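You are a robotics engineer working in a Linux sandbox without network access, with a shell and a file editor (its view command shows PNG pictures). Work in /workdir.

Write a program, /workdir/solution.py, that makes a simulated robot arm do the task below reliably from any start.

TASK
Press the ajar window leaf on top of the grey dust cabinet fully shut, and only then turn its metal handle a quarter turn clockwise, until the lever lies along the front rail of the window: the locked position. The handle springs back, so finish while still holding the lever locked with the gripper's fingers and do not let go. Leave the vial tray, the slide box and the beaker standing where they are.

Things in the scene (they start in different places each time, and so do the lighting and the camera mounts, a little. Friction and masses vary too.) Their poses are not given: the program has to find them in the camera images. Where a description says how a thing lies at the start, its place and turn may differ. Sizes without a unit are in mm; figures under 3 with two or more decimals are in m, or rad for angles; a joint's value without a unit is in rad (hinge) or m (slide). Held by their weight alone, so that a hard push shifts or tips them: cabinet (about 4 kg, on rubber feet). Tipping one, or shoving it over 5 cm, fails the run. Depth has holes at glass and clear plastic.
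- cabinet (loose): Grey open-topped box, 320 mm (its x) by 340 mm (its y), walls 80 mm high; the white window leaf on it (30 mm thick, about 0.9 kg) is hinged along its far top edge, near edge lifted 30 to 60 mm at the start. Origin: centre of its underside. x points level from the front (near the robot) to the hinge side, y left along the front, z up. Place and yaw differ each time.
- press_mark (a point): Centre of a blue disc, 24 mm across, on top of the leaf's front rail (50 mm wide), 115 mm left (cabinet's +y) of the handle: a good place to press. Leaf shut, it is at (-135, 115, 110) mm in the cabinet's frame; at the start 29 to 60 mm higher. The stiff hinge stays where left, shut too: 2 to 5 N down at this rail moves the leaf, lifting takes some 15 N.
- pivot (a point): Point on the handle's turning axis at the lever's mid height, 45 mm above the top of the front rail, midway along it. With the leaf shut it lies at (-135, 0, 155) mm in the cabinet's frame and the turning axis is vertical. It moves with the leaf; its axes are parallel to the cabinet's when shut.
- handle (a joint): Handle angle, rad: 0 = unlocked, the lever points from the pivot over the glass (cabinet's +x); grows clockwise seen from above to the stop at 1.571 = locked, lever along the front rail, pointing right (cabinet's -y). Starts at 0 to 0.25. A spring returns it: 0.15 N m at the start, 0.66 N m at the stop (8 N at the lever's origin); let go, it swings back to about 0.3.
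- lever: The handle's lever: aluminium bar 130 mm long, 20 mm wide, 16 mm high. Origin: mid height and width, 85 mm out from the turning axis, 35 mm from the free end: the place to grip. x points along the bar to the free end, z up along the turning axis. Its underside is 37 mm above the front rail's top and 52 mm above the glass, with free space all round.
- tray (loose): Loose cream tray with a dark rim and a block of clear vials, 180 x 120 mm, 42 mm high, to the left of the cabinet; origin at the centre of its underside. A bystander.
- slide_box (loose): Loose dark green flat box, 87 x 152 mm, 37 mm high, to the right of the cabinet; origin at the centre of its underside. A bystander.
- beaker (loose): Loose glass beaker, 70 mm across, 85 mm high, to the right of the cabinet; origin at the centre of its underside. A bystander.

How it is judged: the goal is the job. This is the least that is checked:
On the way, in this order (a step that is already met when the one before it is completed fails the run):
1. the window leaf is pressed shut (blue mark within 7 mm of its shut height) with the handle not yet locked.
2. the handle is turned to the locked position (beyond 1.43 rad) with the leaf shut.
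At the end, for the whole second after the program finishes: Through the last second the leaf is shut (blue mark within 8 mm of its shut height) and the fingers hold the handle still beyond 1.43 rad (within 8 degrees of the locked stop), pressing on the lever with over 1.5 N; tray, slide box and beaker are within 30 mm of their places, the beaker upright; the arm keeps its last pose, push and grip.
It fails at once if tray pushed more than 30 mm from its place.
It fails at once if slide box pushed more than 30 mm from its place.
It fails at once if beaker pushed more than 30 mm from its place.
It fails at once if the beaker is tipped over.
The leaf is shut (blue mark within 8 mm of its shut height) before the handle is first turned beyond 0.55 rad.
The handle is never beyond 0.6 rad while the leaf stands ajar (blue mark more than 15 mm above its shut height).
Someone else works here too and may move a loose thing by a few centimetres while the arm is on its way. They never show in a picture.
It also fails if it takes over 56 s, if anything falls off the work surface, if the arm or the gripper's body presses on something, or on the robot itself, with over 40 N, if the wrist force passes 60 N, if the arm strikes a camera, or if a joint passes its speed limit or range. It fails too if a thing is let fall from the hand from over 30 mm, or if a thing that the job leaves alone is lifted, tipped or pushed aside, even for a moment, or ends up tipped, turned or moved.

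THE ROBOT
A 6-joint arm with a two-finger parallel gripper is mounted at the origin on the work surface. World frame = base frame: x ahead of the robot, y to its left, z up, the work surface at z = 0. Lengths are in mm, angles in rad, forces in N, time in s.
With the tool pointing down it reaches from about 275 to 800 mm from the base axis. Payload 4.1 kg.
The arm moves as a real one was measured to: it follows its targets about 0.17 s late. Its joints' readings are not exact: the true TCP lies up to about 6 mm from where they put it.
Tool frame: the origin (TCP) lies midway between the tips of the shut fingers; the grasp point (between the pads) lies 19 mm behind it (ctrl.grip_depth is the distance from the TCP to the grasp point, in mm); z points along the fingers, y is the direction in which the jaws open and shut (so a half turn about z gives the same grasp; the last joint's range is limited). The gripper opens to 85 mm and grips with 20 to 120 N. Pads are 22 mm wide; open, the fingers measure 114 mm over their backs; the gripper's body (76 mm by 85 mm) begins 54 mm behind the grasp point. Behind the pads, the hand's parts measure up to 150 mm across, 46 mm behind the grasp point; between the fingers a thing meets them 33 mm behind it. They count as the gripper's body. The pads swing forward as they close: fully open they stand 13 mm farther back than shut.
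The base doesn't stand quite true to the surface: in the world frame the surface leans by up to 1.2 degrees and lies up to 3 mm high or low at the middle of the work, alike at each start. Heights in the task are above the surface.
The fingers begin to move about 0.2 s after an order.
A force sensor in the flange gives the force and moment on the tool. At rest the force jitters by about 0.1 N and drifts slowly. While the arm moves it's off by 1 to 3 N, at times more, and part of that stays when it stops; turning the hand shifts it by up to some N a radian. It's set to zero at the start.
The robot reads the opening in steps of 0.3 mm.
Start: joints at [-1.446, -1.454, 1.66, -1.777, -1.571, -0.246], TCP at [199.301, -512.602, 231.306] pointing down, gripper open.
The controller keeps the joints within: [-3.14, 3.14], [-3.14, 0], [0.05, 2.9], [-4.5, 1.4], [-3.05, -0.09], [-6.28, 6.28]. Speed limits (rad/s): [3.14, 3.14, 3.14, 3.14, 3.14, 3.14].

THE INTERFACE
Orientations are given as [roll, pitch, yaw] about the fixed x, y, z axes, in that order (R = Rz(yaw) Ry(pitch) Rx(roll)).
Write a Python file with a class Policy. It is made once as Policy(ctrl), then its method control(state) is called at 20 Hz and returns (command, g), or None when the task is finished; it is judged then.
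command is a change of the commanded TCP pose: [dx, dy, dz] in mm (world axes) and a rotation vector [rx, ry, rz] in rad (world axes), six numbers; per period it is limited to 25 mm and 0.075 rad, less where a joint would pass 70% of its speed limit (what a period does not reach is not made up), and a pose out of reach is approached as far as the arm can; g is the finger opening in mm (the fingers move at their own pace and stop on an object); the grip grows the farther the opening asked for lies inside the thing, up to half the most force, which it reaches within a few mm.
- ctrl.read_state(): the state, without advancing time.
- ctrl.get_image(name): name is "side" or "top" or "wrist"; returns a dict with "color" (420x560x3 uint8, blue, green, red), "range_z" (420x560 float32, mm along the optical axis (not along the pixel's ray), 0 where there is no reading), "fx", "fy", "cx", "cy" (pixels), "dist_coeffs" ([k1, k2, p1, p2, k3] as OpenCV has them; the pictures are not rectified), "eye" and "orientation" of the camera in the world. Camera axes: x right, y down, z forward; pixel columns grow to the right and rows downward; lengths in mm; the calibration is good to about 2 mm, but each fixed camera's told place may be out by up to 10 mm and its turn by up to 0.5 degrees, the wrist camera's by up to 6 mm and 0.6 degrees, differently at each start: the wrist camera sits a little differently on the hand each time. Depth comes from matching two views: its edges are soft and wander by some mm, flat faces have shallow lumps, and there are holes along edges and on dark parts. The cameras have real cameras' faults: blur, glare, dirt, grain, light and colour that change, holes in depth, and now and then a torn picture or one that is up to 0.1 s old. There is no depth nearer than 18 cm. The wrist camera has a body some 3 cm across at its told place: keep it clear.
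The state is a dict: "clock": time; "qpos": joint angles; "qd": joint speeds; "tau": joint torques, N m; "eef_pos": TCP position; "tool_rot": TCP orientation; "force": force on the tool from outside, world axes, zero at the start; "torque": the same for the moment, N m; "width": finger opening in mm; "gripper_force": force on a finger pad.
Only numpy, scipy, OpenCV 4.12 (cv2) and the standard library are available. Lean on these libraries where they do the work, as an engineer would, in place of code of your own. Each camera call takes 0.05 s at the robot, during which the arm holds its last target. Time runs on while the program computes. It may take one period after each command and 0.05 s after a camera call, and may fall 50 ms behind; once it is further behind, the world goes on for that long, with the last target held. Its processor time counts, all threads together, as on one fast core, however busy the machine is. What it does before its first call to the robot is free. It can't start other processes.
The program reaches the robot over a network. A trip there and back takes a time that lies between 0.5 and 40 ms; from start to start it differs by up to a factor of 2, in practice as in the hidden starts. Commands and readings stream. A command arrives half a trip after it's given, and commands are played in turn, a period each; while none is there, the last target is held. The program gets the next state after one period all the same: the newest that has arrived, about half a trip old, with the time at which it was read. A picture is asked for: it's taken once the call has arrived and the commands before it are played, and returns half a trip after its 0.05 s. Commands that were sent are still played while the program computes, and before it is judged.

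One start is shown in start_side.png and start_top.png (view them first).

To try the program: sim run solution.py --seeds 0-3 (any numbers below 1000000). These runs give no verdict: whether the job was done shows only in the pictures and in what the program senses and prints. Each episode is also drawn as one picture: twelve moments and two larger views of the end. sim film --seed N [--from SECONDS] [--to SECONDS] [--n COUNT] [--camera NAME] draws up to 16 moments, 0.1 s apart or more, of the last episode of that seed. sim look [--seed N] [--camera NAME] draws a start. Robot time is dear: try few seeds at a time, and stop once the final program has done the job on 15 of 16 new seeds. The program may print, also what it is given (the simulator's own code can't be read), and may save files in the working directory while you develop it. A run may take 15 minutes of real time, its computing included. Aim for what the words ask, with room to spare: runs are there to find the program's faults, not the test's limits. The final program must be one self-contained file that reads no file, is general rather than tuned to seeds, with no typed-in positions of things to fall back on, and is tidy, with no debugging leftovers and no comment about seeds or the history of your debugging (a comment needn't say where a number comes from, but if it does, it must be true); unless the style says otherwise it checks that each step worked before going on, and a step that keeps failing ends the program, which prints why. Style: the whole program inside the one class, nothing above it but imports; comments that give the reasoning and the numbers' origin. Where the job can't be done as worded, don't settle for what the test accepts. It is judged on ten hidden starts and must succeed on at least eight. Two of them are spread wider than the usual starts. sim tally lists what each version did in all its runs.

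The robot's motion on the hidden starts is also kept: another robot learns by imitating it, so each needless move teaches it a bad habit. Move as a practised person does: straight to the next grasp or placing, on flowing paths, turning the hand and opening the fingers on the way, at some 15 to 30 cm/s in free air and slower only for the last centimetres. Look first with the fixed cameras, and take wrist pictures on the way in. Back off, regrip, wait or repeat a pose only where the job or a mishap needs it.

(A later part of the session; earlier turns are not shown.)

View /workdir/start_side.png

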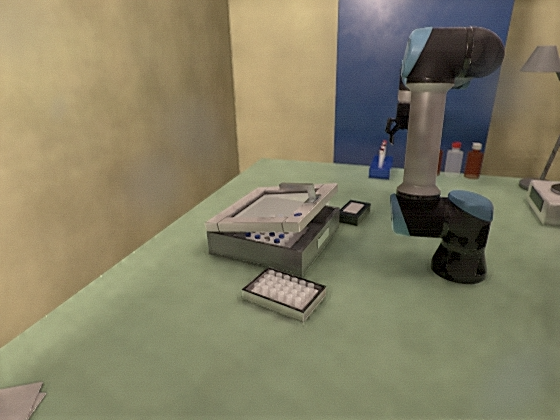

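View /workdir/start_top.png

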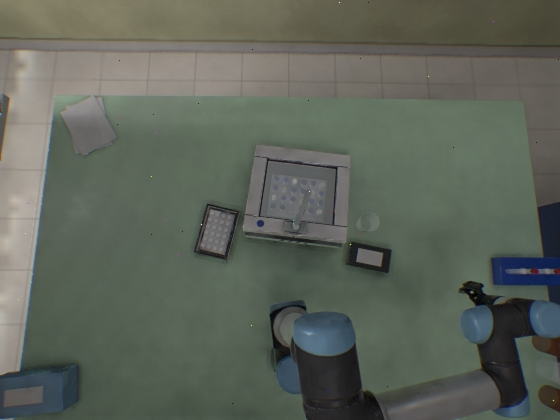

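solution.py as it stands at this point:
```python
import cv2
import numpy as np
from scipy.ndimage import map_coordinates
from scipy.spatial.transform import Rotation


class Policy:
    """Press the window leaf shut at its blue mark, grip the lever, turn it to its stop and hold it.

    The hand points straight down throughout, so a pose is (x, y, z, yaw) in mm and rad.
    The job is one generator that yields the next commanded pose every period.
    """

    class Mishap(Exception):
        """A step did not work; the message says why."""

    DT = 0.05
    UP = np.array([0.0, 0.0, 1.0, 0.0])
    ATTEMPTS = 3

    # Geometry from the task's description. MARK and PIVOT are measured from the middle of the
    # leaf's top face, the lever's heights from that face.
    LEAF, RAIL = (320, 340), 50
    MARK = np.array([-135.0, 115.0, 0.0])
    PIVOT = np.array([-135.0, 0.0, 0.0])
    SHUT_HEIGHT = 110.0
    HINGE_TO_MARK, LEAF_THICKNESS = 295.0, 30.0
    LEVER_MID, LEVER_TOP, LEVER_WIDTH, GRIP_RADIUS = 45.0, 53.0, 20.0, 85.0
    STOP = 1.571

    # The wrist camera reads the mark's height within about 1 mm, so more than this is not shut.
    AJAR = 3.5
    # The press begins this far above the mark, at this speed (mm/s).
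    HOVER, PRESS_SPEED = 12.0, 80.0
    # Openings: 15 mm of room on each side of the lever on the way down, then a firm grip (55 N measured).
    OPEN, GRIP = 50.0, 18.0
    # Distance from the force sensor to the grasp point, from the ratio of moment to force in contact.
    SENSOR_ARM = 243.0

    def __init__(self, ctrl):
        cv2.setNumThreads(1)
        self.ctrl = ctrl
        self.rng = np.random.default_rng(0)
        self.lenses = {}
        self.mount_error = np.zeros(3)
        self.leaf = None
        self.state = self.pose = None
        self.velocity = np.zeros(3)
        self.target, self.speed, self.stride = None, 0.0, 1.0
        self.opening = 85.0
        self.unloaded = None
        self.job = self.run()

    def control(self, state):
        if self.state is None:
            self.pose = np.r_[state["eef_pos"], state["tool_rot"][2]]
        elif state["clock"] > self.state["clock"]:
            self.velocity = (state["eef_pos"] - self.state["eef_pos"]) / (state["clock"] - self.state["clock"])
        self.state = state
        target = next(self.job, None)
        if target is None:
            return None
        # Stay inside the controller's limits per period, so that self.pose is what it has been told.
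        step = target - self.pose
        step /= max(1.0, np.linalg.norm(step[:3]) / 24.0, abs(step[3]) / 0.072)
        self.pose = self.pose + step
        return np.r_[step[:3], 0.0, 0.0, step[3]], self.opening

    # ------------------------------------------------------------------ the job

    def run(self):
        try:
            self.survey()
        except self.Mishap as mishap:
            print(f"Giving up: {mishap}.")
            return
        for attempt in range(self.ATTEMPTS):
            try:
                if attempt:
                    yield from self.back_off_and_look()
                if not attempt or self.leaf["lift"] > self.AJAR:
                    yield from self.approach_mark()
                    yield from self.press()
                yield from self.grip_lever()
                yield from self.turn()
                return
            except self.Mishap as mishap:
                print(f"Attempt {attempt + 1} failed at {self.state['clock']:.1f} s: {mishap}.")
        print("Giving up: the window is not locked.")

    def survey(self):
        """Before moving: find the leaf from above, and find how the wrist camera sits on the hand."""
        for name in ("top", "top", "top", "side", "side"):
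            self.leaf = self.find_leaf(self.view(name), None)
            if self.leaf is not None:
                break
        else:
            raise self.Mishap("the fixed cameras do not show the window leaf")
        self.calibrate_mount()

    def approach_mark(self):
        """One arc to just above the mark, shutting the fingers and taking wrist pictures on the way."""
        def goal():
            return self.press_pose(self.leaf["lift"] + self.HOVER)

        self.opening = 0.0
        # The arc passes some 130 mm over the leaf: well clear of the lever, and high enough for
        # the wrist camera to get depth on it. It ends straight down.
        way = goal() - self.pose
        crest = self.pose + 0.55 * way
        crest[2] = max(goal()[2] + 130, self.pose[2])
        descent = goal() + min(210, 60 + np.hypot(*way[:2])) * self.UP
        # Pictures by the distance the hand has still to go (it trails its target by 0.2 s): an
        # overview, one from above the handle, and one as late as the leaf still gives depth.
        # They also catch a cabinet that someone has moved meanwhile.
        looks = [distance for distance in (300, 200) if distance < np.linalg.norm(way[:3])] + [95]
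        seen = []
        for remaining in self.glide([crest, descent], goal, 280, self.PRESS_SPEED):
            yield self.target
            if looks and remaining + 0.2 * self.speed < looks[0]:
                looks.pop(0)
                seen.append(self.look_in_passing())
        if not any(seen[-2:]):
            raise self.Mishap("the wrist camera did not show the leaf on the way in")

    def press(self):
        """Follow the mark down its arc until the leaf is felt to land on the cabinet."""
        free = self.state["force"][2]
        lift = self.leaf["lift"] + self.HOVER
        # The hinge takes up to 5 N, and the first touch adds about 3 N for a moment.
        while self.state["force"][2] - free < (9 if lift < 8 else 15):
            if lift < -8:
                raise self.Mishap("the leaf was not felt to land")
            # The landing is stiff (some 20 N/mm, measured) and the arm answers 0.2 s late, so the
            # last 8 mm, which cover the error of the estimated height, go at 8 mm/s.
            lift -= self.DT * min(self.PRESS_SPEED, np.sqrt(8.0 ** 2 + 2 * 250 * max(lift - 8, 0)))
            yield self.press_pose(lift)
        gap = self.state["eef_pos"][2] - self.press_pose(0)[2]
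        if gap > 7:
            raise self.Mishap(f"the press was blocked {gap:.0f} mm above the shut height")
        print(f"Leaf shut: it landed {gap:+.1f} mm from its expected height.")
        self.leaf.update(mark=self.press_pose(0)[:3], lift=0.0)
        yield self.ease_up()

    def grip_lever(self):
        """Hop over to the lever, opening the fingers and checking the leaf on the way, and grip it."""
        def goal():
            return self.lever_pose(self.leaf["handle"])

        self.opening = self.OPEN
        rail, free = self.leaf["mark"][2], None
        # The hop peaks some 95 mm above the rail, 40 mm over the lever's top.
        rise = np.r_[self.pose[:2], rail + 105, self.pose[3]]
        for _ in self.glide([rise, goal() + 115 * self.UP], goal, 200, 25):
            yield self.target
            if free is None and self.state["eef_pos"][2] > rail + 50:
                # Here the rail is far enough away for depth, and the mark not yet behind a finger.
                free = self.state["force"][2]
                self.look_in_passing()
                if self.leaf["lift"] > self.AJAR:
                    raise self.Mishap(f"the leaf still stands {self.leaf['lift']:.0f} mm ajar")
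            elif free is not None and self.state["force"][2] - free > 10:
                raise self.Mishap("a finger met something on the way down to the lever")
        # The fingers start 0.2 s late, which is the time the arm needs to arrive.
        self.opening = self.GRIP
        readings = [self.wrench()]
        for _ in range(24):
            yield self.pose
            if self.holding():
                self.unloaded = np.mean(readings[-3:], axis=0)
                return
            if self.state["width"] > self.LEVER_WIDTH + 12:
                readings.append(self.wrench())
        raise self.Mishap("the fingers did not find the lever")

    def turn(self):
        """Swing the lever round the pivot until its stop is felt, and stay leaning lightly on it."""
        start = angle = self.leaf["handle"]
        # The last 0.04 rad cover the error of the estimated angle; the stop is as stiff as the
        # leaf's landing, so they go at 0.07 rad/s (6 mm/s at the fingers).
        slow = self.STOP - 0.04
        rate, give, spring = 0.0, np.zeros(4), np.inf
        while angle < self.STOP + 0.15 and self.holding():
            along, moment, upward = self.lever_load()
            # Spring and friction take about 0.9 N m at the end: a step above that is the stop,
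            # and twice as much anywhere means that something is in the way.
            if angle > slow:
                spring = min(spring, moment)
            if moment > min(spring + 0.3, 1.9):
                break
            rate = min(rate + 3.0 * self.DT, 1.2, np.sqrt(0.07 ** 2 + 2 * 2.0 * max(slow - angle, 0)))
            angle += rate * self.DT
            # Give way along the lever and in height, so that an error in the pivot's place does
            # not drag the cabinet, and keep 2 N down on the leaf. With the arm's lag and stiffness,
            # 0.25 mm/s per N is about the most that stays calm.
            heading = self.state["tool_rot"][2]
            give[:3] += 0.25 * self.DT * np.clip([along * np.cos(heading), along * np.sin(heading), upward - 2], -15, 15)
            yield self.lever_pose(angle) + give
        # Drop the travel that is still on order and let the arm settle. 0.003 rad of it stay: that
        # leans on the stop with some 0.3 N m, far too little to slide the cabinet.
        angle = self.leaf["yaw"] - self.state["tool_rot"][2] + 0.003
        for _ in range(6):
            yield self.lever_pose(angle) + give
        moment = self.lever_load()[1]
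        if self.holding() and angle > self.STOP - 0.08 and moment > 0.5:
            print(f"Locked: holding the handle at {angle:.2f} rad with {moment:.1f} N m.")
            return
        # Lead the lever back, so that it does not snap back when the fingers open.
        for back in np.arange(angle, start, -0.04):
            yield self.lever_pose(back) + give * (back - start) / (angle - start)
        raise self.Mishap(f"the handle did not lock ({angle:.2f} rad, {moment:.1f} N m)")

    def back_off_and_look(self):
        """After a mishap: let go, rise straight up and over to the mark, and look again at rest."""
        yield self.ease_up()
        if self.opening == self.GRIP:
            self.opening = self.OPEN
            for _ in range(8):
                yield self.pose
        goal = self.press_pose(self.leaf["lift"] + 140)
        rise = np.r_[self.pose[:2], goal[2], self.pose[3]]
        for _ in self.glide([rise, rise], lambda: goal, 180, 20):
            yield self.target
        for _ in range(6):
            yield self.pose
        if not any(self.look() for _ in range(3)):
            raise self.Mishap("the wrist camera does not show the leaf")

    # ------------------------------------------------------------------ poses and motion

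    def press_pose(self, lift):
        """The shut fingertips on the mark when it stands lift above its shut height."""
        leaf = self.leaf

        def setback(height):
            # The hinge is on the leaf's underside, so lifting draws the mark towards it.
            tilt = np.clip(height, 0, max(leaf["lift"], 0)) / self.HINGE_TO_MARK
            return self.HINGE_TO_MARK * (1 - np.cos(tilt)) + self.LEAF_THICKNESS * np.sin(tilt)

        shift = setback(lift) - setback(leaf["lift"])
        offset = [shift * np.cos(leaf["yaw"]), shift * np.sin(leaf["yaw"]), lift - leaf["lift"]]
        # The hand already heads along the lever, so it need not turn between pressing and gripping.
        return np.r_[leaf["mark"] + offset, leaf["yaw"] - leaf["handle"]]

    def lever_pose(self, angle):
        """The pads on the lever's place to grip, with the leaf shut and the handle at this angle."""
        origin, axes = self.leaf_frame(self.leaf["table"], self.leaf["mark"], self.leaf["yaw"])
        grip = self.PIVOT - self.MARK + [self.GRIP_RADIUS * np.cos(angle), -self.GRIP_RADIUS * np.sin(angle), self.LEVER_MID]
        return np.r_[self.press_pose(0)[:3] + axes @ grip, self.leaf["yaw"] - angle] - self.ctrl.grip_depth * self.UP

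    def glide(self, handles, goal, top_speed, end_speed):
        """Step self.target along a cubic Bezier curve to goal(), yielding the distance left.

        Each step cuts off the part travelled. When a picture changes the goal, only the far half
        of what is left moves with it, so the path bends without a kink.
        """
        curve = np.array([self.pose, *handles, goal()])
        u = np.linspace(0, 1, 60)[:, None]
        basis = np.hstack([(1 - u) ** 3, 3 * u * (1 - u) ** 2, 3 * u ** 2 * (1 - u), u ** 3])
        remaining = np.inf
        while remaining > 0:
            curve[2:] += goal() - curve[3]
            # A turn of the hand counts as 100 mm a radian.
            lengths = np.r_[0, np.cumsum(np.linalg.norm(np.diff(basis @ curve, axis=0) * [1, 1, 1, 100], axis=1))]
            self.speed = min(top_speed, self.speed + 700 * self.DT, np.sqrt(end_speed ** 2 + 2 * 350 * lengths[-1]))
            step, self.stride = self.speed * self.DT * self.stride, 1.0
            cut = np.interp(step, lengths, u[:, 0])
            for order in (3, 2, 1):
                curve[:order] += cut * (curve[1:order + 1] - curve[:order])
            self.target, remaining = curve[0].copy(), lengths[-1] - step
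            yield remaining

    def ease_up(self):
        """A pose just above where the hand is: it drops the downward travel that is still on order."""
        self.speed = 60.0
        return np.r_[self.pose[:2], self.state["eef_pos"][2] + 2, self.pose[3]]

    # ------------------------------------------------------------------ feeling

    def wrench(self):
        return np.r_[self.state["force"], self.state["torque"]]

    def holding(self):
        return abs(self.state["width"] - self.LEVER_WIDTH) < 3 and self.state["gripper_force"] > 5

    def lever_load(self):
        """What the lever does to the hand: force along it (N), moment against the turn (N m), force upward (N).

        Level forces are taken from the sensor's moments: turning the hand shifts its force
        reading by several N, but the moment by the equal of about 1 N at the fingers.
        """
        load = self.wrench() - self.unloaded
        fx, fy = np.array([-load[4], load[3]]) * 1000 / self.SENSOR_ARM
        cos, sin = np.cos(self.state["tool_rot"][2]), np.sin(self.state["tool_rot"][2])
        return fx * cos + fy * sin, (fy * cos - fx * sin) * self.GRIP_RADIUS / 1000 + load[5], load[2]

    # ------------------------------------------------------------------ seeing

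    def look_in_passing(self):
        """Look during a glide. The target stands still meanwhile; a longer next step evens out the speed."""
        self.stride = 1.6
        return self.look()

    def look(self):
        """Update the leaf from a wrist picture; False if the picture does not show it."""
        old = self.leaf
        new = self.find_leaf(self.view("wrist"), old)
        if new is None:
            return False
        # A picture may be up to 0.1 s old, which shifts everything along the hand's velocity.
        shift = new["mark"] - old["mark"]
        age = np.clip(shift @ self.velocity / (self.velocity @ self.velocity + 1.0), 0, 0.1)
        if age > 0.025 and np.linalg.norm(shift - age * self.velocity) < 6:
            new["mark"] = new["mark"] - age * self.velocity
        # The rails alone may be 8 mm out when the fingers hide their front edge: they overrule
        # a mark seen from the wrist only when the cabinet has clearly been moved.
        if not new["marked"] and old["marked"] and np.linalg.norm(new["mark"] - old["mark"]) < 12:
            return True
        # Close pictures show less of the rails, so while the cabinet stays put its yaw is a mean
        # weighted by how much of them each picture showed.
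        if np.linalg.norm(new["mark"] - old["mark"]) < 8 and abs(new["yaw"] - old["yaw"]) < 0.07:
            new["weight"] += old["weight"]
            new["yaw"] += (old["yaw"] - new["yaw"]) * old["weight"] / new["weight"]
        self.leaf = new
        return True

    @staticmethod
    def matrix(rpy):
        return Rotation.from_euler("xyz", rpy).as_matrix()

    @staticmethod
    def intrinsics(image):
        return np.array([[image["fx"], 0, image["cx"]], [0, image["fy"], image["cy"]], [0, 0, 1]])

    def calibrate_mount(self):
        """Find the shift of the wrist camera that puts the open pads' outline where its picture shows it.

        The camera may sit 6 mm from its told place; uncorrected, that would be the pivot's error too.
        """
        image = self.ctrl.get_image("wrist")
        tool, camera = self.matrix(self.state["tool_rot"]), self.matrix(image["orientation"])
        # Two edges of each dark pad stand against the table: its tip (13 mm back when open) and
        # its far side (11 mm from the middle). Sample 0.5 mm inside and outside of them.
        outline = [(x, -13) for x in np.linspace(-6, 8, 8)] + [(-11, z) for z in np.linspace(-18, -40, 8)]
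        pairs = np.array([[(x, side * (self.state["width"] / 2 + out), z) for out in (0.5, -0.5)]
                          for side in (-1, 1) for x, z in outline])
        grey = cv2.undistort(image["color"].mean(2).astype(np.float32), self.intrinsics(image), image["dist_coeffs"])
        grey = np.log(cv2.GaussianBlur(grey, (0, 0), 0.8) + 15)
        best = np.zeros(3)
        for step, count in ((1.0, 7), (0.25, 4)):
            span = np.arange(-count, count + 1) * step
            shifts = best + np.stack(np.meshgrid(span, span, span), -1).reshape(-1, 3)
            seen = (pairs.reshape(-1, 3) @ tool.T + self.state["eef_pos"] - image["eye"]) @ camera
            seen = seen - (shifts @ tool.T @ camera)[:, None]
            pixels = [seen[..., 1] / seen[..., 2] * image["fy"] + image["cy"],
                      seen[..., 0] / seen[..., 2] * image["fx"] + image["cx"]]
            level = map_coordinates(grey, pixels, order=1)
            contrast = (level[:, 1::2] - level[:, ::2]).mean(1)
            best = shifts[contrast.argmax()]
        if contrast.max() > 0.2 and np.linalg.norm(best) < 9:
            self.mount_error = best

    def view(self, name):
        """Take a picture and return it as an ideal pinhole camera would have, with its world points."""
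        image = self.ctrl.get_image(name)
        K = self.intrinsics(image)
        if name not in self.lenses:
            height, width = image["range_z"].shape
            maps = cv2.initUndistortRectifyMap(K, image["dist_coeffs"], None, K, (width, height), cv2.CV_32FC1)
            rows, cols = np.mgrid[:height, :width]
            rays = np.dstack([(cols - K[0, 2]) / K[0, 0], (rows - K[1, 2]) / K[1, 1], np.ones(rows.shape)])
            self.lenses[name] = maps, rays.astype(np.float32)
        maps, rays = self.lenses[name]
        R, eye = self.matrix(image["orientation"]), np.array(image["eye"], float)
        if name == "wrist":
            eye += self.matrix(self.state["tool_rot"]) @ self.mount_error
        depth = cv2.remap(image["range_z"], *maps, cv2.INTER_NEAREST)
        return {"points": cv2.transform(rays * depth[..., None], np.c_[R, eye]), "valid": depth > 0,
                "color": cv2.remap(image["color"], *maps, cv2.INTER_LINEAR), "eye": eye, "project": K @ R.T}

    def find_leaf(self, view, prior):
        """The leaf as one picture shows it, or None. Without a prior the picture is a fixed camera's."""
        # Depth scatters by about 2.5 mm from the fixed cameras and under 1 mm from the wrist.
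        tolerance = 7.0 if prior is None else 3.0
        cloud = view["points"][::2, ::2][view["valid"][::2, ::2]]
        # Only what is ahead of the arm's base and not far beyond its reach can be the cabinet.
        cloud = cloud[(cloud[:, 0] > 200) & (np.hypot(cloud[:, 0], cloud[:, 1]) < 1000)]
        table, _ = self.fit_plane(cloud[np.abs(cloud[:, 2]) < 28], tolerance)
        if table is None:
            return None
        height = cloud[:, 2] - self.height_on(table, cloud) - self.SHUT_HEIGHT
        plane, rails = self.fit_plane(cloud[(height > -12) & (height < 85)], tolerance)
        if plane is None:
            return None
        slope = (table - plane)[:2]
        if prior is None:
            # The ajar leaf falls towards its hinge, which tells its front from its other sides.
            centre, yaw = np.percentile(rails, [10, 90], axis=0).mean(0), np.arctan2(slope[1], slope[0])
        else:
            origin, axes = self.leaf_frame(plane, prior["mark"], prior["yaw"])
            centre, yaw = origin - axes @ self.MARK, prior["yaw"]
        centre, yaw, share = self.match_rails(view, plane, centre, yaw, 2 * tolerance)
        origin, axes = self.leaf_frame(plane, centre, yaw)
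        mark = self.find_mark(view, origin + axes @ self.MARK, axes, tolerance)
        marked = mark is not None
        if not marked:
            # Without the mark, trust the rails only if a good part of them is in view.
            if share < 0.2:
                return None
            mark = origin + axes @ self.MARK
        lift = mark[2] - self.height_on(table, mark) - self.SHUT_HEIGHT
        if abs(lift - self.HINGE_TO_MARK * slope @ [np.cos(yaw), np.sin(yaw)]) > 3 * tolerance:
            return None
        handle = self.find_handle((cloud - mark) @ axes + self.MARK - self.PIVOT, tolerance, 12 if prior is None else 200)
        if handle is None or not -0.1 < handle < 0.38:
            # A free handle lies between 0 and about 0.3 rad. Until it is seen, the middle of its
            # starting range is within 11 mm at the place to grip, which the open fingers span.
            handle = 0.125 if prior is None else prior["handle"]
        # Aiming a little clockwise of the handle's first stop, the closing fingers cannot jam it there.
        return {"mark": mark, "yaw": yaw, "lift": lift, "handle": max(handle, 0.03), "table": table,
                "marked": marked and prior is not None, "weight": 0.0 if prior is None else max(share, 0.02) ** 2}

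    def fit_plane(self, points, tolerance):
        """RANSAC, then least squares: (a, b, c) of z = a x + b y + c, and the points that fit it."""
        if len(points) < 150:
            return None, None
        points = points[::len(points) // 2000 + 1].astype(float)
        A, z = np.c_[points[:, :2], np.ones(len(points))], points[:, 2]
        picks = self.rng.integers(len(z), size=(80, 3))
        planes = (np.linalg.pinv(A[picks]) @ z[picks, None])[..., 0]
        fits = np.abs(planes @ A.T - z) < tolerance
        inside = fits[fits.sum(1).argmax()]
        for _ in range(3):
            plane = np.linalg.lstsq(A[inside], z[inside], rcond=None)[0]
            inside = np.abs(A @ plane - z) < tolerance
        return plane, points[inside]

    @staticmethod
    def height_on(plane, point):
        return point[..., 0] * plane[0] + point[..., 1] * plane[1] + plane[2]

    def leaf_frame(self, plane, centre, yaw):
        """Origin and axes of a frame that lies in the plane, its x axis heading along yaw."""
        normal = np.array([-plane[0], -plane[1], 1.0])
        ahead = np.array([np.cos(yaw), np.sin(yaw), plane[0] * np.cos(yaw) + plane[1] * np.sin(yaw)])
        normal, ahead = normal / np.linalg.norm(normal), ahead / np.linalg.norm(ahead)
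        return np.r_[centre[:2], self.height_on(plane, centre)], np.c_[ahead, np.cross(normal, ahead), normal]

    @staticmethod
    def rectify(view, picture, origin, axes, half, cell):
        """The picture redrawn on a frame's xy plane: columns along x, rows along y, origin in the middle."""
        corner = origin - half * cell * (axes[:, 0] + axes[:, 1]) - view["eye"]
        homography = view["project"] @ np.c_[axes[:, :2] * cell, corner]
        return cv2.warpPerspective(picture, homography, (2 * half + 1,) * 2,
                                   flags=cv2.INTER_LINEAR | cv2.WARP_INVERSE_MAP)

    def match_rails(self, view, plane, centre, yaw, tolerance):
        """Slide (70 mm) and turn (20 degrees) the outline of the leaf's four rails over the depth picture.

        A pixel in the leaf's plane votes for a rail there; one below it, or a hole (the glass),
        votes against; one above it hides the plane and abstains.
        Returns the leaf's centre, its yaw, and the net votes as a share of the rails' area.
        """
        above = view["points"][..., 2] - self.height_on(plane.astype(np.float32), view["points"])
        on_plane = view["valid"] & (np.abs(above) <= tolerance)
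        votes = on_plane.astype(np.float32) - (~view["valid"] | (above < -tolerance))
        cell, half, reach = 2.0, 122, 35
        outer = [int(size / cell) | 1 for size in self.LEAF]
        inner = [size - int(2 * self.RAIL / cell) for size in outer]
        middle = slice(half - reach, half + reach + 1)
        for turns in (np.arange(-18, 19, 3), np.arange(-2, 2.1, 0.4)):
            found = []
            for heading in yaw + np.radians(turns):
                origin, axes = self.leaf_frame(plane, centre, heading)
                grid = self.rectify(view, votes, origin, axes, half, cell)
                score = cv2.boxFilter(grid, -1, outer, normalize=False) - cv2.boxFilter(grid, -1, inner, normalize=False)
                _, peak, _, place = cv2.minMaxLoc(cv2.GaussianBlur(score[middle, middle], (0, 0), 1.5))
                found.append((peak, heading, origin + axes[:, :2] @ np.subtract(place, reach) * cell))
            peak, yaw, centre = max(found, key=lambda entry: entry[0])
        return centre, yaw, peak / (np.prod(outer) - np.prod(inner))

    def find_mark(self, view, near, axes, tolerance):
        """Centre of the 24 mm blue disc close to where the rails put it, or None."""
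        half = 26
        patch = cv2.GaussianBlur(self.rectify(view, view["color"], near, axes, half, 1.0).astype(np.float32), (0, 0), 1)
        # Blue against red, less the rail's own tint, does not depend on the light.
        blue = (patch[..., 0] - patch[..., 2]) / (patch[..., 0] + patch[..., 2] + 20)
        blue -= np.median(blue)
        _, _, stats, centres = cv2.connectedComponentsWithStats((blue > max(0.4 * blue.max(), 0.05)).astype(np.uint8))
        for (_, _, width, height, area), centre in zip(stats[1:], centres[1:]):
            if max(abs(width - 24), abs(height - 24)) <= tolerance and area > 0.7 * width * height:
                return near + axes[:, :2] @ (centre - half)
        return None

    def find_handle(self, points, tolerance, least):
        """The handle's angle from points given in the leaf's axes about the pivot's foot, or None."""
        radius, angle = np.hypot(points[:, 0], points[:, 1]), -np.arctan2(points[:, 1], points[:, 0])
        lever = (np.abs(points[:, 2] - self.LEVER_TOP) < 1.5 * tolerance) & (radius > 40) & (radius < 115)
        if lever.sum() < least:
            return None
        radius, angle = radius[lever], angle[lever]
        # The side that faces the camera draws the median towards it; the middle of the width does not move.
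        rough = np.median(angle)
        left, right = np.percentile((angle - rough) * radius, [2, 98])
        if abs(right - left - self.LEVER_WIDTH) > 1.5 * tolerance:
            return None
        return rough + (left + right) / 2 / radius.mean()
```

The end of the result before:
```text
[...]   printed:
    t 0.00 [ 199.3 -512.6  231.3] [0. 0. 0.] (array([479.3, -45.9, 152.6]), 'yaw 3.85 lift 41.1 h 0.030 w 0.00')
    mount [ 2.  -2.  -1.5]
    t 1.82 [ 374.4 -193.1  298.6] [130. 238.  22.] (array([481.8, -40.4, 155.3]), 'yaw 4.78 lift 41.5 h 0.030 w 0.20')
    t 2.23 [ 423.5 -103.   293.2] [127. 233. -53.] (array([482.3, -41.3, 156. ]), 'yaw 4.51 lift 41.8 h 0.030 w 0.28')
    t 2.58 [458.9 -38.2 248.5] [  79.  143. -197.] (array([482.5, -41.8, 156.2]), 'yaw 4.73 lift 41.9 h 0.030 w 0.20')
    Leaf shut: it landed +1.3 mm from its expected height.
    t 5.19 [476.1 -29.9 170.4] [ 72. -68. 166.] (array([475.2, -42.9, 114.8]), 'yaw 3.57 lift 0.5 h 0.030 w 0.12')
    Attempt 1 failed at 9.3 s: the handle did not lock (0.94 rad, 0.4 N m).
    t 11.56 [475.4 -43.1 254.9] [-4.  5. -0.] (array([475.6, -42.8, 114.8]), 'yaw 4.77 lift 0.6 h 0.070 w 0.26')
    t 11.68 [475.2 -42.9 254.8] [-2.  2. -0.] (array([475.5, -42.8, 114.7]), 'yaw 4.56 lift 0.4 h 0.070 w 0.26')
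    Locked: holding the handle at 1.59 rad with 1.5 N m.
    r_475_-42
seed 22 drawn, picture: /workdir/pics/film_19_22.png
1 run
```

```bash
cd /workdir; python3 - <<'E'
s=open('solution.py').read()
def rep(a,b):
    global s
    assert s.count(a)==1,a
    s=s.replace(a,b)
def between(a,b,new):
    global s
    i,j=s.index(a),s.index(b); s=s[:i]+new+s[j:]
between('        # A picture may be up to 0.1 s old','        # The rails alone may be','''        # A picture may be up to 0.1 s old, which shifts everything along the hand's velocity. The
        # shut height cannot change, so while the hand rises or sinks it tells the picture's age.
        if old["weight"] > 0 and abs(self.velocity[2]) > 80:
            age = (new["mark"][2] - new["lift"] - old["mark"][2] + old["lift"]) / self.velocity[2]
            if age > 0.015:
                new["mark"] = new["mark"] - age * self.velocity
''')
rep('''        self.mount_error = np.zeros(3)
''','''        # The wrist camera's true place less its told one, in the tool's axes, and how far heights
        # taken from it may be out: its 6 mm on top of 8 mm until the mount is calibrated.
        self.mount_error, self.height_doubt = np.zeros(3), 14.0
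''')
rep('''        if contrast.max() > 0.2 and np.linalg.norm(best) < 9:
            self.mount_error = best
''','''        # A true match has a contrast of 0.5 to 1. Calibrated, the leaf lands within 3 mm of its
        # expected height (measured); 8 mm leave room for that and for the arm to slow down.
        if contrast.max() > 0.25 and np.linalg.norm(best) < 9:
            self.mount_error, self.height_doubt = best, 8.0
''')
between('        lift = self.leaf["lift"] + self.HOVER\n        # The hinge','        print(f"Leaf shut','''        lift, doubt = self.leaf["lift"] + self.HOVER, self.height_doubt
        # The hinge takes up to 5 N, and the first touch adds about 3 N for a moment.
        while self.state["force"][2] - free < (9 if lift < doubt else 15):
            if lift < -doubt:
                raise self.Mishap("the leaf was not felt to land")
            # The landing is stiff (some 20 N/mm, measured) and the arm answers 0.2 s late, so the
            # last stretch, where the leaf may land at any moment, goes at 8 mm/s.
            lift -= self.DT * min(self.PRESS_SPEED, np.sqrt(8.0 ** 2 + 2 * 250 * max(lift - doubt, 0)))
            yield self.press_pose(lift)
        gap = self.state["eef_pos"][2] - self.press_pose(0)[2]
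        if gap > doubt:
            raise self.Mishap(f"the press was blocked {gap:.0f} mm above the shut height")
''')
rep('''and keep 2 N down on the leaf. With the arm's lag and stiffness,
            # 0.25 mm/s per N is about the most that stays calm.''','''and keep 2 N down on the leaf. The gain, 0.25 mm/s per N,
            # is 1 / (20 N/mm x 0.2 s of lag): much more would set the arm swinging.''')
rep('take about 0.9 N m at the end','take 0.8 to 0.9 N m at the end (measured)')
rep('''(measured): a step above that is the stop,
            # and twice as much anywhere means that something is in the way.''','''(measured): a step above that
            # is the stop, and twice as much anywhere means that something is in the way.''')
open('solution.py','w').write(s)
E
cat solution.py; awk 'length>120' solution.py
```

```bash
cd /workdir; sim run solution.py --seeds 1000-1007
```

```text
import cv2
import numpy as np
from scipy.ndimage import map_coordinates
from scipy.spatial.transform import Rotation


class Policy:
    """Press the window leaf shut at its blue mark, grip the lever, turn it to its stop and hold it.

    The hand points straight down throughout, so a pose is (x, y, z, yaw) in mm and rad.
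    The job is one generator that yields the next commanded pose every period.
    """

    class Mishap(Exception):
        """A step did not work; the message says why."""

    DT = 0.05
    UP = np.array([0.0, 0.0, 1.0, 0.0])
    ATTEMPTS = 3

    # Geometry from the task's description. MARK and PIVOT are measured from the middle of the
    # leaf's top face, the lever's heights from that face.
    LEAF, RAIL = (320, 340), 50
    MARK = np.array([-135.0, 115.0, 0.0])
    PIVOT = np.array([-135.0, 0.0, 0.0])
    SHUT_HEIGHT = 110.0
    HINGE_TO_MARK, LEAF_THICKNESS = 295.0, 30.0
    LEVER_MID, LEVER_TOP, LEVER_WIDTH, GRIP_RADIUS = 45.0, 53.0, 20.0, 85.0
    STOP = 1.571

    # The wrist camera reads the mark's height within about 1 mm, so more than this is not shut.
    AJAR = 3.5
    # The press begins this far above the mark, at this speed (mm/s).
    HOVER, PRESS_SPEED = 12.0, 80.0
    # Openings: 15 mm of room on each side of the lever on the way down, then a firm grip (55 N measured).
    OPEN, GRIP = 50.0, 18.0
    # Distance from the force sensor to the grasp point, from the ratio of moment to force in contact.
    SENSOR_ARM = 243.0

    def __init__(self, ctrl):
        cv2.setNumThreads(1)
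        self.ctrl = ctrl
        self.rng = np.random.default_rng(0)
        self.lenses = {}
        # The wrist camera's true place less its told one, in the tool's axes, and how far heights
        # taken from it may be out: its 6 mm on top of 8 mm until the mount is calibrated.
        self.mount_error, self.height_doubt = np.zeros(3), 14.0
        self.leaf = None
        self.state = self.pose = None
        self.velocity = np.zeros(3)
        self.target, self.speed, self.stride = None, 0.0, 1.0
        self.opening = 85.0
        self.unloaded = None
        self.job = self.run()

    def control(self, state):
        if self.state is None:
            self.pose = np.r_[state["eef_pos"], state["tool_rot"][2]]
        elif state["clock"] > self.state["clock"]:
            self.velocity = (state["eef_pos"] - self.state["eef_pos"]) / (state["clock"] - self.state["clock"])
        self.state = state
        target = next(self.job, None)
        if target is None:
            return None
        # Stay inside the controller's limits per period, so that self.pose is what it has been told.
        step = target - self.pose
        step /= max(1.0, np.linalg.norm(step[:3]) / 24.0, abs(step[3]) / 0.072)
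        self.pose = self.pose + step
        return np.r_[step[:3], 0.0, 0.0, step[3]], self.opening

    # ------------------------------------------------------------------ the job

    def run(self):
        try:
            self.survey()
        except self.Mishap as mishap:
            print(f"Giving up: {mishap}.")
            return
        for attempt in range(self.ATTEMPTS):
            try:
                if attempt:
                    yield from self.back_off_and_look()
                if not attempt or self.leaf["lift"] > self.AJAR:
                    yield from self.approach_mark()
                    yield from self.press()
                yield from self.grip_lever()
                yield from self.turn()
                return
            except self.Mishap as mishap:
                print(f"Attempt {attempt + 1} failed at {self.state['clock']:.1f} s: {mishap}.")
        print("Giving up: the window is not locked.")

    def survey(self):
        """Before moving: find the leaf from above, and find how the wrist camera sits on the hand."""
        for name in ("top", "top", "top", "side", "side"):
            self.leaf = self.find_leaf(self.view(name), None)
            if self.leaf is not None:
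                break
        else:
            raise self.Mishap("the fixed cameras do not show the window leaf")
        self.calibrate_mount()

    def approach_mark(self):
        """One arc to just above the mark, shutting the fingers and taking wrist pictures on the way."""
        def goal():
            return self.press_pose(self.leaf["lift"] + self.HOVER)

        self.opening = 0.0
        # The arc passes some 130 mm over the leaf: well clear of the lever, and high enough for
        # the wrist camera to get depth on it. It ends straight down.
        way = goal() - self.pose
        crest = self.pose + 0.55 * way
        crest[2] = max(goal()[2] + 130, self.pose[2])
        descent = goal() + min(210, 60 + np.hypot(*way[:2])) * self.UP
        # Pictures by the distance the hand has still to go (it trails its target by 0.2 s): an
        # overview, one from above the handle, and one as late as the leaf still gives depth.
        # They also catch a cabinet that someone has moved meanwhile.
        looks = [distance for distance in (300, 200) if distance < np.linalg.norm(way[:3])] + [95]
        seen = []
        for remaining in self.glide([crest, descent], goal, 280, self.PRESS_SPEED):
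            yield self.target
            if looks and remaining + 0.2 * self.speed < looks[0]:
                looks.pop(0)
                seen.append(self.look_in_passing())
        if not any(seen[-2:]):
            raise self.Mishap("the wrist camera did not show the leaf on the way in")

    def press(self):
        """Follow the mark down its arc until the leaf is felt to land on the cabinet."""
        free = self.state["force"][2]
        lift, doubt = self.leaf["lift"] + self.HOVER, self.height_doubt
        # The hinge takes up to 5 N, and the first touch adds about 3 N for a moment.
        while self.state["force"][2] - free < (9 if lift < doubt else 15):
            if lift < -doubt:
                raise self.Mishap("the leaf was not felt to land")
            # The landing is stiff (some 20 N/mm, measured) and the arm answers 0.2 s late, so the
            # last stretch, where the leaf may land at any moment, goes at 8 mm/s.
            lift -= self.DT * min(self.PRESS_SPEED, np.sqrt(8.0 ** 2 + 2 * 250 * max(lift - doubt, 0)))
            yield self.press_pose(lift)
        gap = self.state["eef_pos"][2] - self.press_pose(0)[2]
        if gap > doubt:
            raise self.Mishap(f"the press was blocked {gap:.0f} mm above the shut height")
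        print(f"Leaf shut: it landed {gap:+.1f} mm from its expected height.")
        self.leaf.update(mark=self.press_pose(0)[:3], lift=0.0)
        yield self.ease_up()

    def grip_lever(self):
        """Hop over to the lever, opening the fingers and checking the leaf on the way, and grip it."""
        def goal():
            return self.lever_pose(self.leaf["handle"])

        self.opening = self.OPEN
        rail, free = self.leaf["mark"][2], None
        # The hop peaks some 95 mm above the rail, 40 mm over the lever's top.
        rise = np.r_[self.pose[:2], rail + 105, self.pose[3]]
        for _ in self.glide([rise, goal() + 115 * self.UP], goal, 200, 25):
            yield self.target
            if free is None and self.state["eef_pos"][2] > rail + 50:
                # Here the rail is far enough away for depth, and the mark not yet behind a finger.
                free = self.state["force"][2]
                self.look_in_passing()
                if self.leaf["lift"] > self.AJAR:
                    raise self.Mishap(f"the leaf still stands {self.leaf['lift']:.0f} mm ajar")
            elif free is not None and self.state["force"][2] - free > 10:
                raise self.Mishap("a finger met something on the way down to the lever")
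        # The fingers start 0.2 s late, which is the time the arm needs to arrive.
        self.opening = self.GRIP
        readings = [self.wrench()]
        for _ in range(24):
            yield self.pose
            if self.holding():
                self.unloaded = np.mean(readings[-3:], axis=0)
                return
            if self.state["width"] > self.LEVER_WIDTH + 12:
                readings.append(self.wrench())
        raise self.Mishap("the fingers did not find the lever")

    def turn(self):
        """Swing the lever round the pivot until its stop is felt, and stay leaning lightly on it."""
        start = angle = self.leaf["handle"]
        # The last 0.04 rad cover the error of the estimated angle; the stop is as stiff as the
        # leaf's landing, so they go at 0.07 rad/s (6 mm/s at the fingers).
        slow = self.STOP - 0.04
        rate, give, spring = 0.0, np.zeros(4), np.inf
        while angle < self.STOP + 0.15 and self.holding():
            along, moment, upward = self.lever_load()
            # Spring and friction take 0.8 to 0.9 N m at the end (measured): a step above that
            # is the stop, and twice as much anywhere means that something is in the way.
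            if angle > slow:
                spring = min(spring, moment)
            if moment > min(spring + 0.3, 1.9):
                break
            rate = min(rate + 3.0 * self.DT, 1.2, np.sqrt(0.07 ** 2 + 2 * 2.0 * max(slow - angle, 0)))
            angle += rate * self.DT
            # Give way along the lever and in height, so that an error in the pivot's place does
            # not drag the cabinet, and keep 2 N down on the leaf. The gain, 0.25 mm/s per N,
            # is 1 / (20 N/mm x 0.2 s of lag): much more would set the arm swinging.
            heading = self.state["tool_rot"][2]
            give[:3] += 0.25 * self.DT * np.clip([along * np.cos(heading), along * np.sin(heading), upward - 2], -15, 15)
            yield self.lever_pose(angle) + give
        # Drop the travel that is still on order and let the arm settle. 0.003 rad of it stay: that
        # leans on the stop with some 0.3 N m, far too little to slide the cabinet.
        angle = self.leaf["yaw"] - self.state["tool_rot"][2] + 0.003
        for _ in range(6):
            yield self.lever_pose(angle) + give
        moment = self.lever_load()[1]
        if self.holding() and angle > self.STOP - 0.08 and moment > 0.5:
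            print(f"Locked: holding the handle at {angle:.2f} rad with {moment:.1f} N m.")
            return
        # Lead the lever back, so that it does not snap back when the fingers open.
        for back in np.arange(angle, start, -0.04):
            yield self.lever_pose(back) + give * (back - start) / (angle - start)
        raise self.Mishap(f"the handle did not lock ({angle:.2f} rad, {moment:.1f} N m)")

    def back_off_and_look(self):
        """After a mishap: let go, rise straight up and over to the mark, and look again at rest."""
        yield self.ease_up()
        if self.opening == self.GRIP:
            self.opening = self.OPEN
            for _ in range(8):
                yield self.pose
        goal = self.press_pose(self.leaf["lift"] + 140)
        rise = np.r_[self.pose[:2], goal[2], self.pose[3]]
        for _ in self.glide([rise, rise], lambda: goal, 180, 20):
            yield self.target
        for _ in range(6):
            yield self.pose
        if not any(self.look() for _ in range(3)):
            raise self.Mishap("the wrist camera does not show the leaf")

    # ------------------------------------------------------------------ poses and motion

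    def press_pose(self, lift):
        """The shut fingertips on the mark when it stands lift above its shut height."""
        leaf = self.leaf

        def setback(height):
            # The hinge is on the leaf's underside, so lifting draws the mark towards it.
            tilt = np.clip(height, 0, max(leaf["lift"], 0)) / self.HINGE_TO_MARK
            return self.HINGE_TO_MARK * (1 - np.cos(tilt)) + self.LEAF_THICKNESS * np.sin(tilt)

        shift = setback(lift) - setback(leaf["lift"])
        offset = [shift * np.cos(leaf["yaw"]), shift * np.sin(leaf["yaw"]), lift - leaf["lift"]]
        # The hand already heads along the lever, so it need not turn between pressing and gripping.
        return np.r_[leaf["mark"] + offset, leaf["yaw"] - leaf["handle"]]

    def lever_pose(self, angle):
        """The pads on the lever's place to grip, with the leaf shut and the handle at this angle."""
        origin, axes = self.leaf_frame(self.leaf["table"], self.leaf["mark"], self.leaf["yaw"])
        grip = self.PIVOT - self.MARK + [self.GRIP_RADIUS * np.cos(angle), -self.GRIP_RADIUS * np.sin(angle), self.LEVER_MID]
        return np.r_[self.press_pose(0)[:3] + axes @ grip, self.leaf["yaw"] - angle] - self.ctrl.grip_depth * self.UP

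    def glide(self, handles, goal, top_speed, end_speed):
        """Step self.target along a cubic Bezier curve to goal(), yielding the distance left.

        Each step cuts off the part travelled. When a picture changes the goal, only the far half
        of what is left moves with it, so the path bends without a kink.
        """
        curve = np.array([self.pose, *handles, goal()])
        u = np.linspace(0, 1, 60)[:, None]
        basis = np.hstack([(1 - u) ** 3, 3 * u * (1 - u) ** 2, 3 * u ** 2 * (1 - u), u ** 3])
        remaining = np.inf
        while remaining > 0:
            curve[2:] += goal() - curve[3]
            # A turn of the hand counts as 100 mm a radian.
            lengths = np.r_[0, np.cumsum(np.linalg.norm(np.diff(basis @ curve, axis=0) * [1, 1, 1, 100], axis=1))]
            self.speed = min(top_speed, self.speed + 700 * self.DT, np.sqrt(end_speed ** 2 + 2 * 350 * lengths[-1]))
            step, self.stride = self.speed * self.DT * self.stride, 1.0
            cut = np.interp(step, lengths, u[:, 0])
            for order in (3, 2, 1):
                curve[:order] += cut * (curve[1:order + 1] - curve[:order])
            self.target, remaining = curve[0].copy(), lengths[-1] - step
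            yield remaining

    def ease_up(self):
        """A pose just above where the hand is: it drops the downward travel that is still on order."""
        self.speed = 60.0
        return np.r_[self.pose[:2], self.state["eef_pos"][2] + 2, self.pose[3]]

    # ------------------------------------------------------------------ feeling

    def wrench(self):
        return np.r_[self.state["force"], self.state["torque"]]

    def holding(self):
        return abs(self.state["width"] - self.LEVER_WIDTH) < 3 and self.state["gripper_force"] > 5

    def lever_load(self):
        """What the lever does to the hand: force along it (N), moment against the turn (N m), force upward (N).

        Level forces are taken from the sensor's moments: turning the hand shifts its force
        reading by several N, but the moment by the equal of about 1 N at the fingers.
        """
        load = self.wrench() - self.unloaded
        fx, fy = np.array([-load[4], load[3]]) * 1000 / self.SENSOR_ARM
        cos, sin = np.cos(self.state["tool_rot"][2]), np.sin(self.state["tool_rot"][2])
        return fx * cos + fy * sin, (fy * cos - fx * sin) * self.GRIP_RADIUS / 1000 + load[5], load[2]

    # ------------------------------------------------------------------ seeing

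    def look_in_passing(self):
        """Look during a glide. The target stands still meanwhile; a longer next step evens out the speed."""
        self.stride = 1.6
        return self.look()

    def look(self):
        """Update the leaf from a wrist picture; False if the picture does not show it."""
        old = self.leaf
        new = self.find_leaf(self.view("wrist"), old)
        if new is None:
            return False
        # A picture may be up to 0.1 s old, which shifts everything along the hand's velocity. The
        # shut height cannot change, so while the hand rises or sinks it tells the picture's age.
        if old["weight"] > 0 and abs(self.velocity[2]) > 80:
            age = (new["mark"][2] - new["lift"] - old["mark"][2] + old["lift"]) / self.velocity[2]
            if age > 0.015:
                new["mark"] = new["mark"] - age * self.velocity
        # The rails alone may be 8 mm out when the fingers hide their front edge: they overrule
        # a mark seen from the wrist only when the cabinet has clearly been moved.
        if not new["marked"] and old["marked"] and np.linalg.norm(new["mark"] - old["mark"]) < 12:
            return True
        # Close pictures show less of the rails, so while the cabinet stays put its yaw is a mean
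        # weighted by how much of them each picture showed.
        if np.linalg.norm(new["mark"] - old["mark"]) < 8 and abs(new["yaw"] - old["yaw"]) < 0.07:
            new["weight"] += old["weight"]
            new["yaw"] += (old["yaw"] - new["yaw"]) * old["weight"] / new["weight"]
        self.leaf = new
        return True

    @staticmethod
    def matrix(rpy):
        return Rotation.from_euler("xyz", rpy).as_matrix()

    @staticmethod
    def intrinsics(image):
        return np.array([[image["fx"], 0, image["cx"]], [0, image["fy"], image["cy"]], [0, 0, 1]])

    def calibrate_mount(self):
        """Find the shift of the wrist camera that puts the open pads' outline where its picture shows it.

        The camera may sit 6 mm from its told place; uncorrected, that would be the pivot's error too.
        """
        image = self.ctrl.get_image("wrist")
        tool, camera = self.matrix(self.state["tool_rot"]), self.matrix(image["orientation"])
        # Two edges of each dark pad stand against the table: its tip (13 mm back when open) and
        # its far side (11 mm from the middle). Sample 0.5 mm inside and outside of them.
        outline = [(x, -13) for x in np.linspace(-6, 8, 8)] + [(-11, z) for z in np.linspace(-18, -40, 8)]
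        pairs = np.array([[(x, side * (self.state["width"] / 2 + out), z) for out in (0.5, -0.5)]
                          for side in (-1, 1) for x, z in outline])
        grey = cv2.undistort(image["color"].mean(2).astype(np.float32), self.intrinsics(image), image["dist_coeffs"])
        grey = np.log(cv2.GaussianBlur(grey, (0, 0), 0.8) + 15)
        best = np.zeros(3)
        for step, count in ((1.0, 7), (0.25, 4)):
            span = np.arange(-count, count + 1) * step
            shifts = best + np.stack(np.meshgrid(span, span, span), -1).reshape(-1, 3)
            seen = (pairs.reshape(-1, 3) @ tool.T + self.state["eef_pos"] - image["eye"]) @ camera
            seen = seen - (shifts @ tool.T @ camera)[:, None]
            pixels = [seen[..., 1] / seen[..., 2] * image["fy"] + image["cy"],
                      seen[..., 0] / seen[..., 2] * image["fx"] + image["cx"]]
            level = map_coordinates(grey, pixels, order=1)
            contrast = (level[:, 1::2] - level[:, ::2]).mean(1)
            best = shifts[contrast.argmax()]
        # A true match has a contrast of 0.5 to 1. Calibrated, the leaf lands within 3 mm of its
        # expected height (measured); 8 mm leave room for that and for the arm to slow down.
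        if contrast.max() > 0.25 and np.linalg.norm(best) < 9:
            self.mount_error, self.height_doubt = best, 8.0

    def view(self, name):
        """Take a picture and return it as an ideal pinhole camera would have, with its world points."""
        image = self.ctrl.get_image(name)
        K = self.intrinsics(image)
        if name not in self.lenses:
            height, width = image["range_z"].shape
            maps = cv2.initUndistortRectifyMap(K, image["dist_coeffs"], None, K, (width, height), cv2.CV_32FC1)
            rows, cols = np.mgrid[:height, :width]
            rays = np.dstack([(cols - K[0, 2]) / K[0, 0], (rows - K[1, 2]) / K[1, 1], np.ones(rows.shape)])
            self.lenses[name] = maps, rays.astype(np.float32)
        maps, rays = self.lenses[name]
        R, eye = self.matrix(image["orientation"]), np.array(image["eye"], float)
        if name == "wrist":
            eye += self.matrix(self.state["tool_rot"]) @ self.mount_error
        depth = cv2.remap(image["range_z"], *maps, cv2.INTER_NEAREST)
        return {"points": cv2.transform(rays * depth[..., None], np.c_[R, eye]), "valid": depth > 0,
                "color": cv2.remap(image["color"], *maps, cv2.INTER_LINEAR), "eye": eye, "project": K @ R.T}

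    def find_leaf(self, view, prior):
        """The leaf as one picture shows it, or None. Without a prior the picture is a fixed camera's."""
        # Depth scatters by about 2.5 mm from the fixed cameras and under 1 mm from the wrist.
        tolerance = 7.0 if prior is None else 3.0
        cloud = view["points"][::2, ::2][view["valid"][::2, ::2]]
        # Only what is ahead of the arm's base and not far beyond its reach can be the cabinet.
        cloud = cloud[(cloud[:, 0] > 200) & (np.hypot(cloud[:, 0], cloud[:, 1]) < 1000)]
        table, _ = self.fit_plane(cloud[np.abs(cloud[:, 2]) < 28], tolerance)
        if table is None:
            return None
        height = cloud[:, 2] - self.height_on(table, cloud) - self.SHUT_HEIGHT
        plane, rails = self.fit_plane(cloud[(height > -12) & (height < 85)], tolerance)
        if plane is None:
            return None
        slope = (table - plane)[:2]
        if prior is None:
            # The ajar leaf falls towards its hinge, which tells its front from its other sides.
            centre, yaw = np.percentile(rails, [10, 90], axis=0).mean(0), np.arctan2(slope[1], slope[0])
        else:
            origin, axes = self.leaf_frame(plane, prior["mark"], prior["yaw"])
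            centre, yaw = origin - axes @ self.MARK, prior["yaw"]
        centre, yaw, share = self.match_rails(view, plane, centre, yaw, 2 * tolerance)
        origin, axes = self.leaf_frame(plane, centre, yaw)
        mark = self.find_mark(view, origin + axes @ self.MARK, axes, tolerance)
        marked = mark is not None
        if not marked:
            # Without the mark, trust the rails only if a good part of them is in view.
            if share < 0.2:
                return None
            mark = origin + axes @ self.MARK
        lift = mark[2] - self.height_on(table, mark) - self.SHUT_HEIGHT
        if abs(lift - self.HINGE_TO_MARK * slope @ [np.cos(yaw), np.sin(yaw)]) > 3 * tolerance:
            return None
        handle = self.find_handle((cloud - mark) @ axes + self.MARK - self.PIVOT, tolerance, 12 if prior is None else 200)
        if handle is None or not -0.1 < handle < 0.38:
            # A free handle lies between 0 and about 0.3 rad. Until it is seen, the middle of its
            # starting range is within 11 mm at the place to grip, which the open fingers span.
            handle = 0.125 if prior is None else prior["handle"]
        # Aiming a little clockwise of the handle's first stop, the closing fingers cannot jam it there.
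        return {"mark": mark, "yaw": yaw, "lift": lift, "handle": max(handle, 0.03), "table": table,
                "marked": marked and prior is not None, "weight": 0.0 if prior is None else max(share, 0.02) ** 2}

    def fit_plane(self, points, tolerance):
        """RANSAC, then least squares: (a, b, c) of z = a x + b y + c, and the points that fit it."""
        if len(points) < 150:
            return None, None
        points = points[::len(points) // 2000 + 1].astype(float)
        A, z = np.c_[points[:, :2], np.ones(len(points))], points[:, 2]
        picks = self.rng.integers(len(z), size=(80, 3))
        planes = (np.linalg.pinv(A[picks]) @ z[picks, None])[..., 0]
        fits = np.abs(planes @ A.T - z) < tolerance
        inside = fits[fits.sum(1).argmax()]
        for _ in range(3):
            plane = np.linalg.lstsq(A[inside], z[inside], rcond=None)[0]
            inside = np.abs(A @ plane - z) < tolerance
        return plane, points[inside]

    @staticmethod
    def height_on(plane, point):
        return point[..., 0] * plane[0] + point[..., 1] * plane[1] + plane[2]

    def leaf_frame(self, plane, centre, yaw):
        """Origin and axes of a frame that lies in the plane, its x axis heading along yaw."""
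        normal = np.array([-plane[0], -plane[1], 1.0])
        ahead = np.array([np.cos(yaw), np.sin(yaw), plane[0] * np.cos(yaw) + plane[1] * np.sin(yaw)])
        normal, ahead = normal / np.linalg.norm(normal), ahead / np.linalg.norm(ahead)
        return np.r_[centre[:2], self.height_on(plane, centre)], np.c_[ahead, np.cross(normal, ahead), normal]

    @staticmethod
    def rectify(view, picture, origin, axes, half, cell):
        """The picture redrawn on a frame's xy plane: columns along x, rows along y, origin in the middle."""
        corner = origin - half * cell * (axes[:, 0] + axes[:, 1]) - view["eye"]
        homography = view["project"] @ np.c_[axes[:, :2] * cell, corner]
        return cv2.warpPerspective(picture, homography, (2 * half + 1,) * 2,
                                   flags=cv2.INTER_LINEAR | cv2.WARP_INVERSE_MAP)

    def match_rails(self, view, plane, centre, yaw, tolerance):
        """Slide (70 mm) and turn (20 degrees) the outline of the leaf's four rails over the depth picture.

        A pixel in the leaf's plane votes for a rail there; one below it, or a hole (the glass),
        votes against; one above it hides the plane and abstains.
        Returns the leaf's centre, its yaw, and the net votes as a share of the rails' area.
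        """
        above = view["points"][..., 2] - self.height_on(plane.astype(np.float32), view["points"])
        on_plane = view["valid"] & (np.abs(above) <= tolerance)
        votes = on_plane.astype(np.float32) - (~view["valid"] | (above < -tolerance))
        cell, half, reach = 2.0, 122, 35
        outer = [int(size / cell) | 1 for size in self.LEAF]
        inner = [size - int(2 * self.RAIL / cell) for size in outer]
        middle = slice(half - reach, half + reach + 1)
        for turns in (np.arange(-18, 19, 3), np.arange(-2, 2.1, 0.4)):
            found = []
            for heading in yaw + np.radians(turns):
                origin, axes = self.leaf_frame(plane, centre, heading)
                grid = self.rectify(view, votes, origin, axes, half, cell)
                score = cv2.boxFilter(grid, -1, outer, normalize=False) - cv2.boxFilter(grid, -1, inner, normalize=False)
                _, peak, _, place = cv2.minMaxLoc(cv2.GaussianBlur(score[middle, middle], (0, 0), 1.5))
                found.append((peak, heading, origin + axes[:, :2] @ np.subtract(place, reach) * cell))
            peak, yaw, centre = max(found, key=lambda entry: entry[0])
        return centre, yaw, peak / (np.prod(outer) - np.prod(inner))

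    def find_mark(self, view, near, axes, tolerance):
        """Centre of the 24 mm blue disc close to where the rails put it, or None."""
        half = 26
        patch = cv2.GaussianBlur(self.rectify(view, view["color"], near, axes, half, 1.0).astype(np.float32), (0, 0), 1)
        # Blue against red, less the rail's own tint, does not depend on the light.
        blue = (patch[..., 0] - patch[..., 2]) / (patch[..., 0] + patch[..., 2] + 20)
        blue -= np.median(blue)
        _, _, stats, centres = cv2.connectedComponentsWithStats((blue > max(0.4 * blue.max(), 0.05)).astype(np.uint8))
        for (_, _, width, height, area), centre in zip(stats[1:], centres[1:]):
            if max(abs(width - 24), abs(height - 24)) <= tolerance and area > 0.7 * width * height:
                return near + axes[:, :2] @ (centre - half)
        return None

    def find_handle(self, points, tolerance, least):
        """The handle's angle from points given in the leaf's axes about the pivot's foot, or None."""
        radius, angle = np.hypot(points[:, 0], points[:, 1]), -np.arctan2(points[:, 1], points[:, 0])
        lever = (np.abs(points[:, 2] - self.LEVER_TOP) < 1.5 * tolerance) & (radius > 40) & (radius < 115)
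        if lever.sum() < least:
            return None
        radius, angle = radius[lever], angle[lever]
        # The side that faces the camera draws the median towards it; the middle of the width does not move.
        rough = np.median(angle)
        left, right = np.percentile((angle - rough) * radius, [2, 98])
        if abs(right - left - self.LEVER_WIDTH) > 1.5 * tolerance:
            return None
        return rough + (left + right) / 2 / radius.mean()
            give[:3] += 0.25 * self.DT * np.clip([along * np.cos(heading), along * np.sin(heading), upward - 2], -15, 15)
        grip = self.PIVOT - self.MARK + [self.GRIP_RADIUS * np.cos(angle), -self.GRIP_RADIUS * np.sin(angle), self.LEVER_MID]
        handle = self.find_handle((cloud - mark) @ axes + self.MARK - self.PIVOT, tolerance, 12 if prior is None else 200)
                score = cv2.boxFilter(grid, -1, outer, normalize=False) - cv2.boxFilter(grid, -1, inner, normalize=False)
```

```text
seed 1000: ran (11.17 s)
  peaks (forces smoothed over 0.04 s; joint_speed as a share of its limit): {'wrist_N': 18.55, 'joint_speed': 0.33}
  printed:
    Leaf shut: it landed +0.1 mm from its expected height.
    Locked: holding the handle at 1.59 rad with 1.8 N m.
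seed 1001: ran (11.02 s)
  peaks (forces smoothed over 0.04 s; joint_speed as a share of its limit): {'wrist_N': 22.56, 'joint_speed': 0.32}
  printed:
    Leaf shut: it landed +1.1 mm from its expected height.
    Locked: holding the handle at 1.59 rad with 1.5 N m.
seed 1002: ran (10.83 s)
  peaks (forces smoothed over 0.04 s; joint_speed as a share of its limit): {'wrist_N': 21.07, 'joint_speed': 0.33}
  printed:
    Leaf shut: it landed +1.7 mm from its expected height.
    Locked: holding the handle at 1.58 rad with 1.1 N m.
seed 1003: ran (11.02 s)
  peaks (forces smoothed over 0.04 s; joint_speed as a share of its limit): {'wrist_N': 16.94, 'joint_speed': 0.33}
  printed:
    Leaf shut: it landed +2.6 mm from its expected height.
    Locked: holding the handle at 1.59 rad with 1.4 N m.
seed 1004: ran (10.87 s)
  peaks (forces smoothed over 0.04 s; joint_speed as a share of its limit): {'wrist_N': 16.13, 'joint_speed': 0.33}
  printed:
    Leaf shut: it landed +3.2 mm from its expected height.
    Locked: holding the handle at 1.59 rad with 1.8 N m.
seed 1005: ran (10.92 s)
  peaks (forces smoothed over 0.04 s; joint_speed as a share of its limit): {'wrist_N': 14.65, 'joint_speed': 0.33}
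  printed:
    Leaf shut: it landed +2.5 mm from its expected height.
    Locked: holding the handle at 1.58 rad with 1.5 N m.
seed 1006: ran (11.14 s)
  peaks (forces smoothed over 0.04 s; joint_speed as a share of its limit): {'wrist_N': 20.77, 'joint_speed': 0.34}
  printed:
    Leaf shut: it landed +1.7 mm from its expected height.
    Locked: holding the handle at 1.57 rad with 1.5 N m.
seed 1007: ran (11.76 s)
  peaks (forces smoothed over 0.04 s; joint_speed as a share of its limit): {'wrist_N': 16.52, 'joint_speed': 0.35}
  printed:
    Leaf shut: it landed -0.2 mm from its expected height.
    Locked: holding the handle at 1.57 rad with 1.7 N m.
seed 1000 drawn, picture: /workdir/pics/film_27_1000.png
seed 1001 drawn, picture: /workdir/pics/film_27_1001.png
seed 1002 drawn, picture: /workdir/pics/film_27_1002.png
seed 1003 drawn, picture: /workdir/pics/film_27_1003.png
seed 1004 drawn, picture: /workdir/pics/film_27_1004.png
seed 1005 drawn, picture: /workdir/pics/film_27_1005.png
seed 1006 drawn, picture: /workdir/pics/film_27_1006.png
seed 1007 drawn, picture: /workdir/pics/film_27_1007.png
8 run
```

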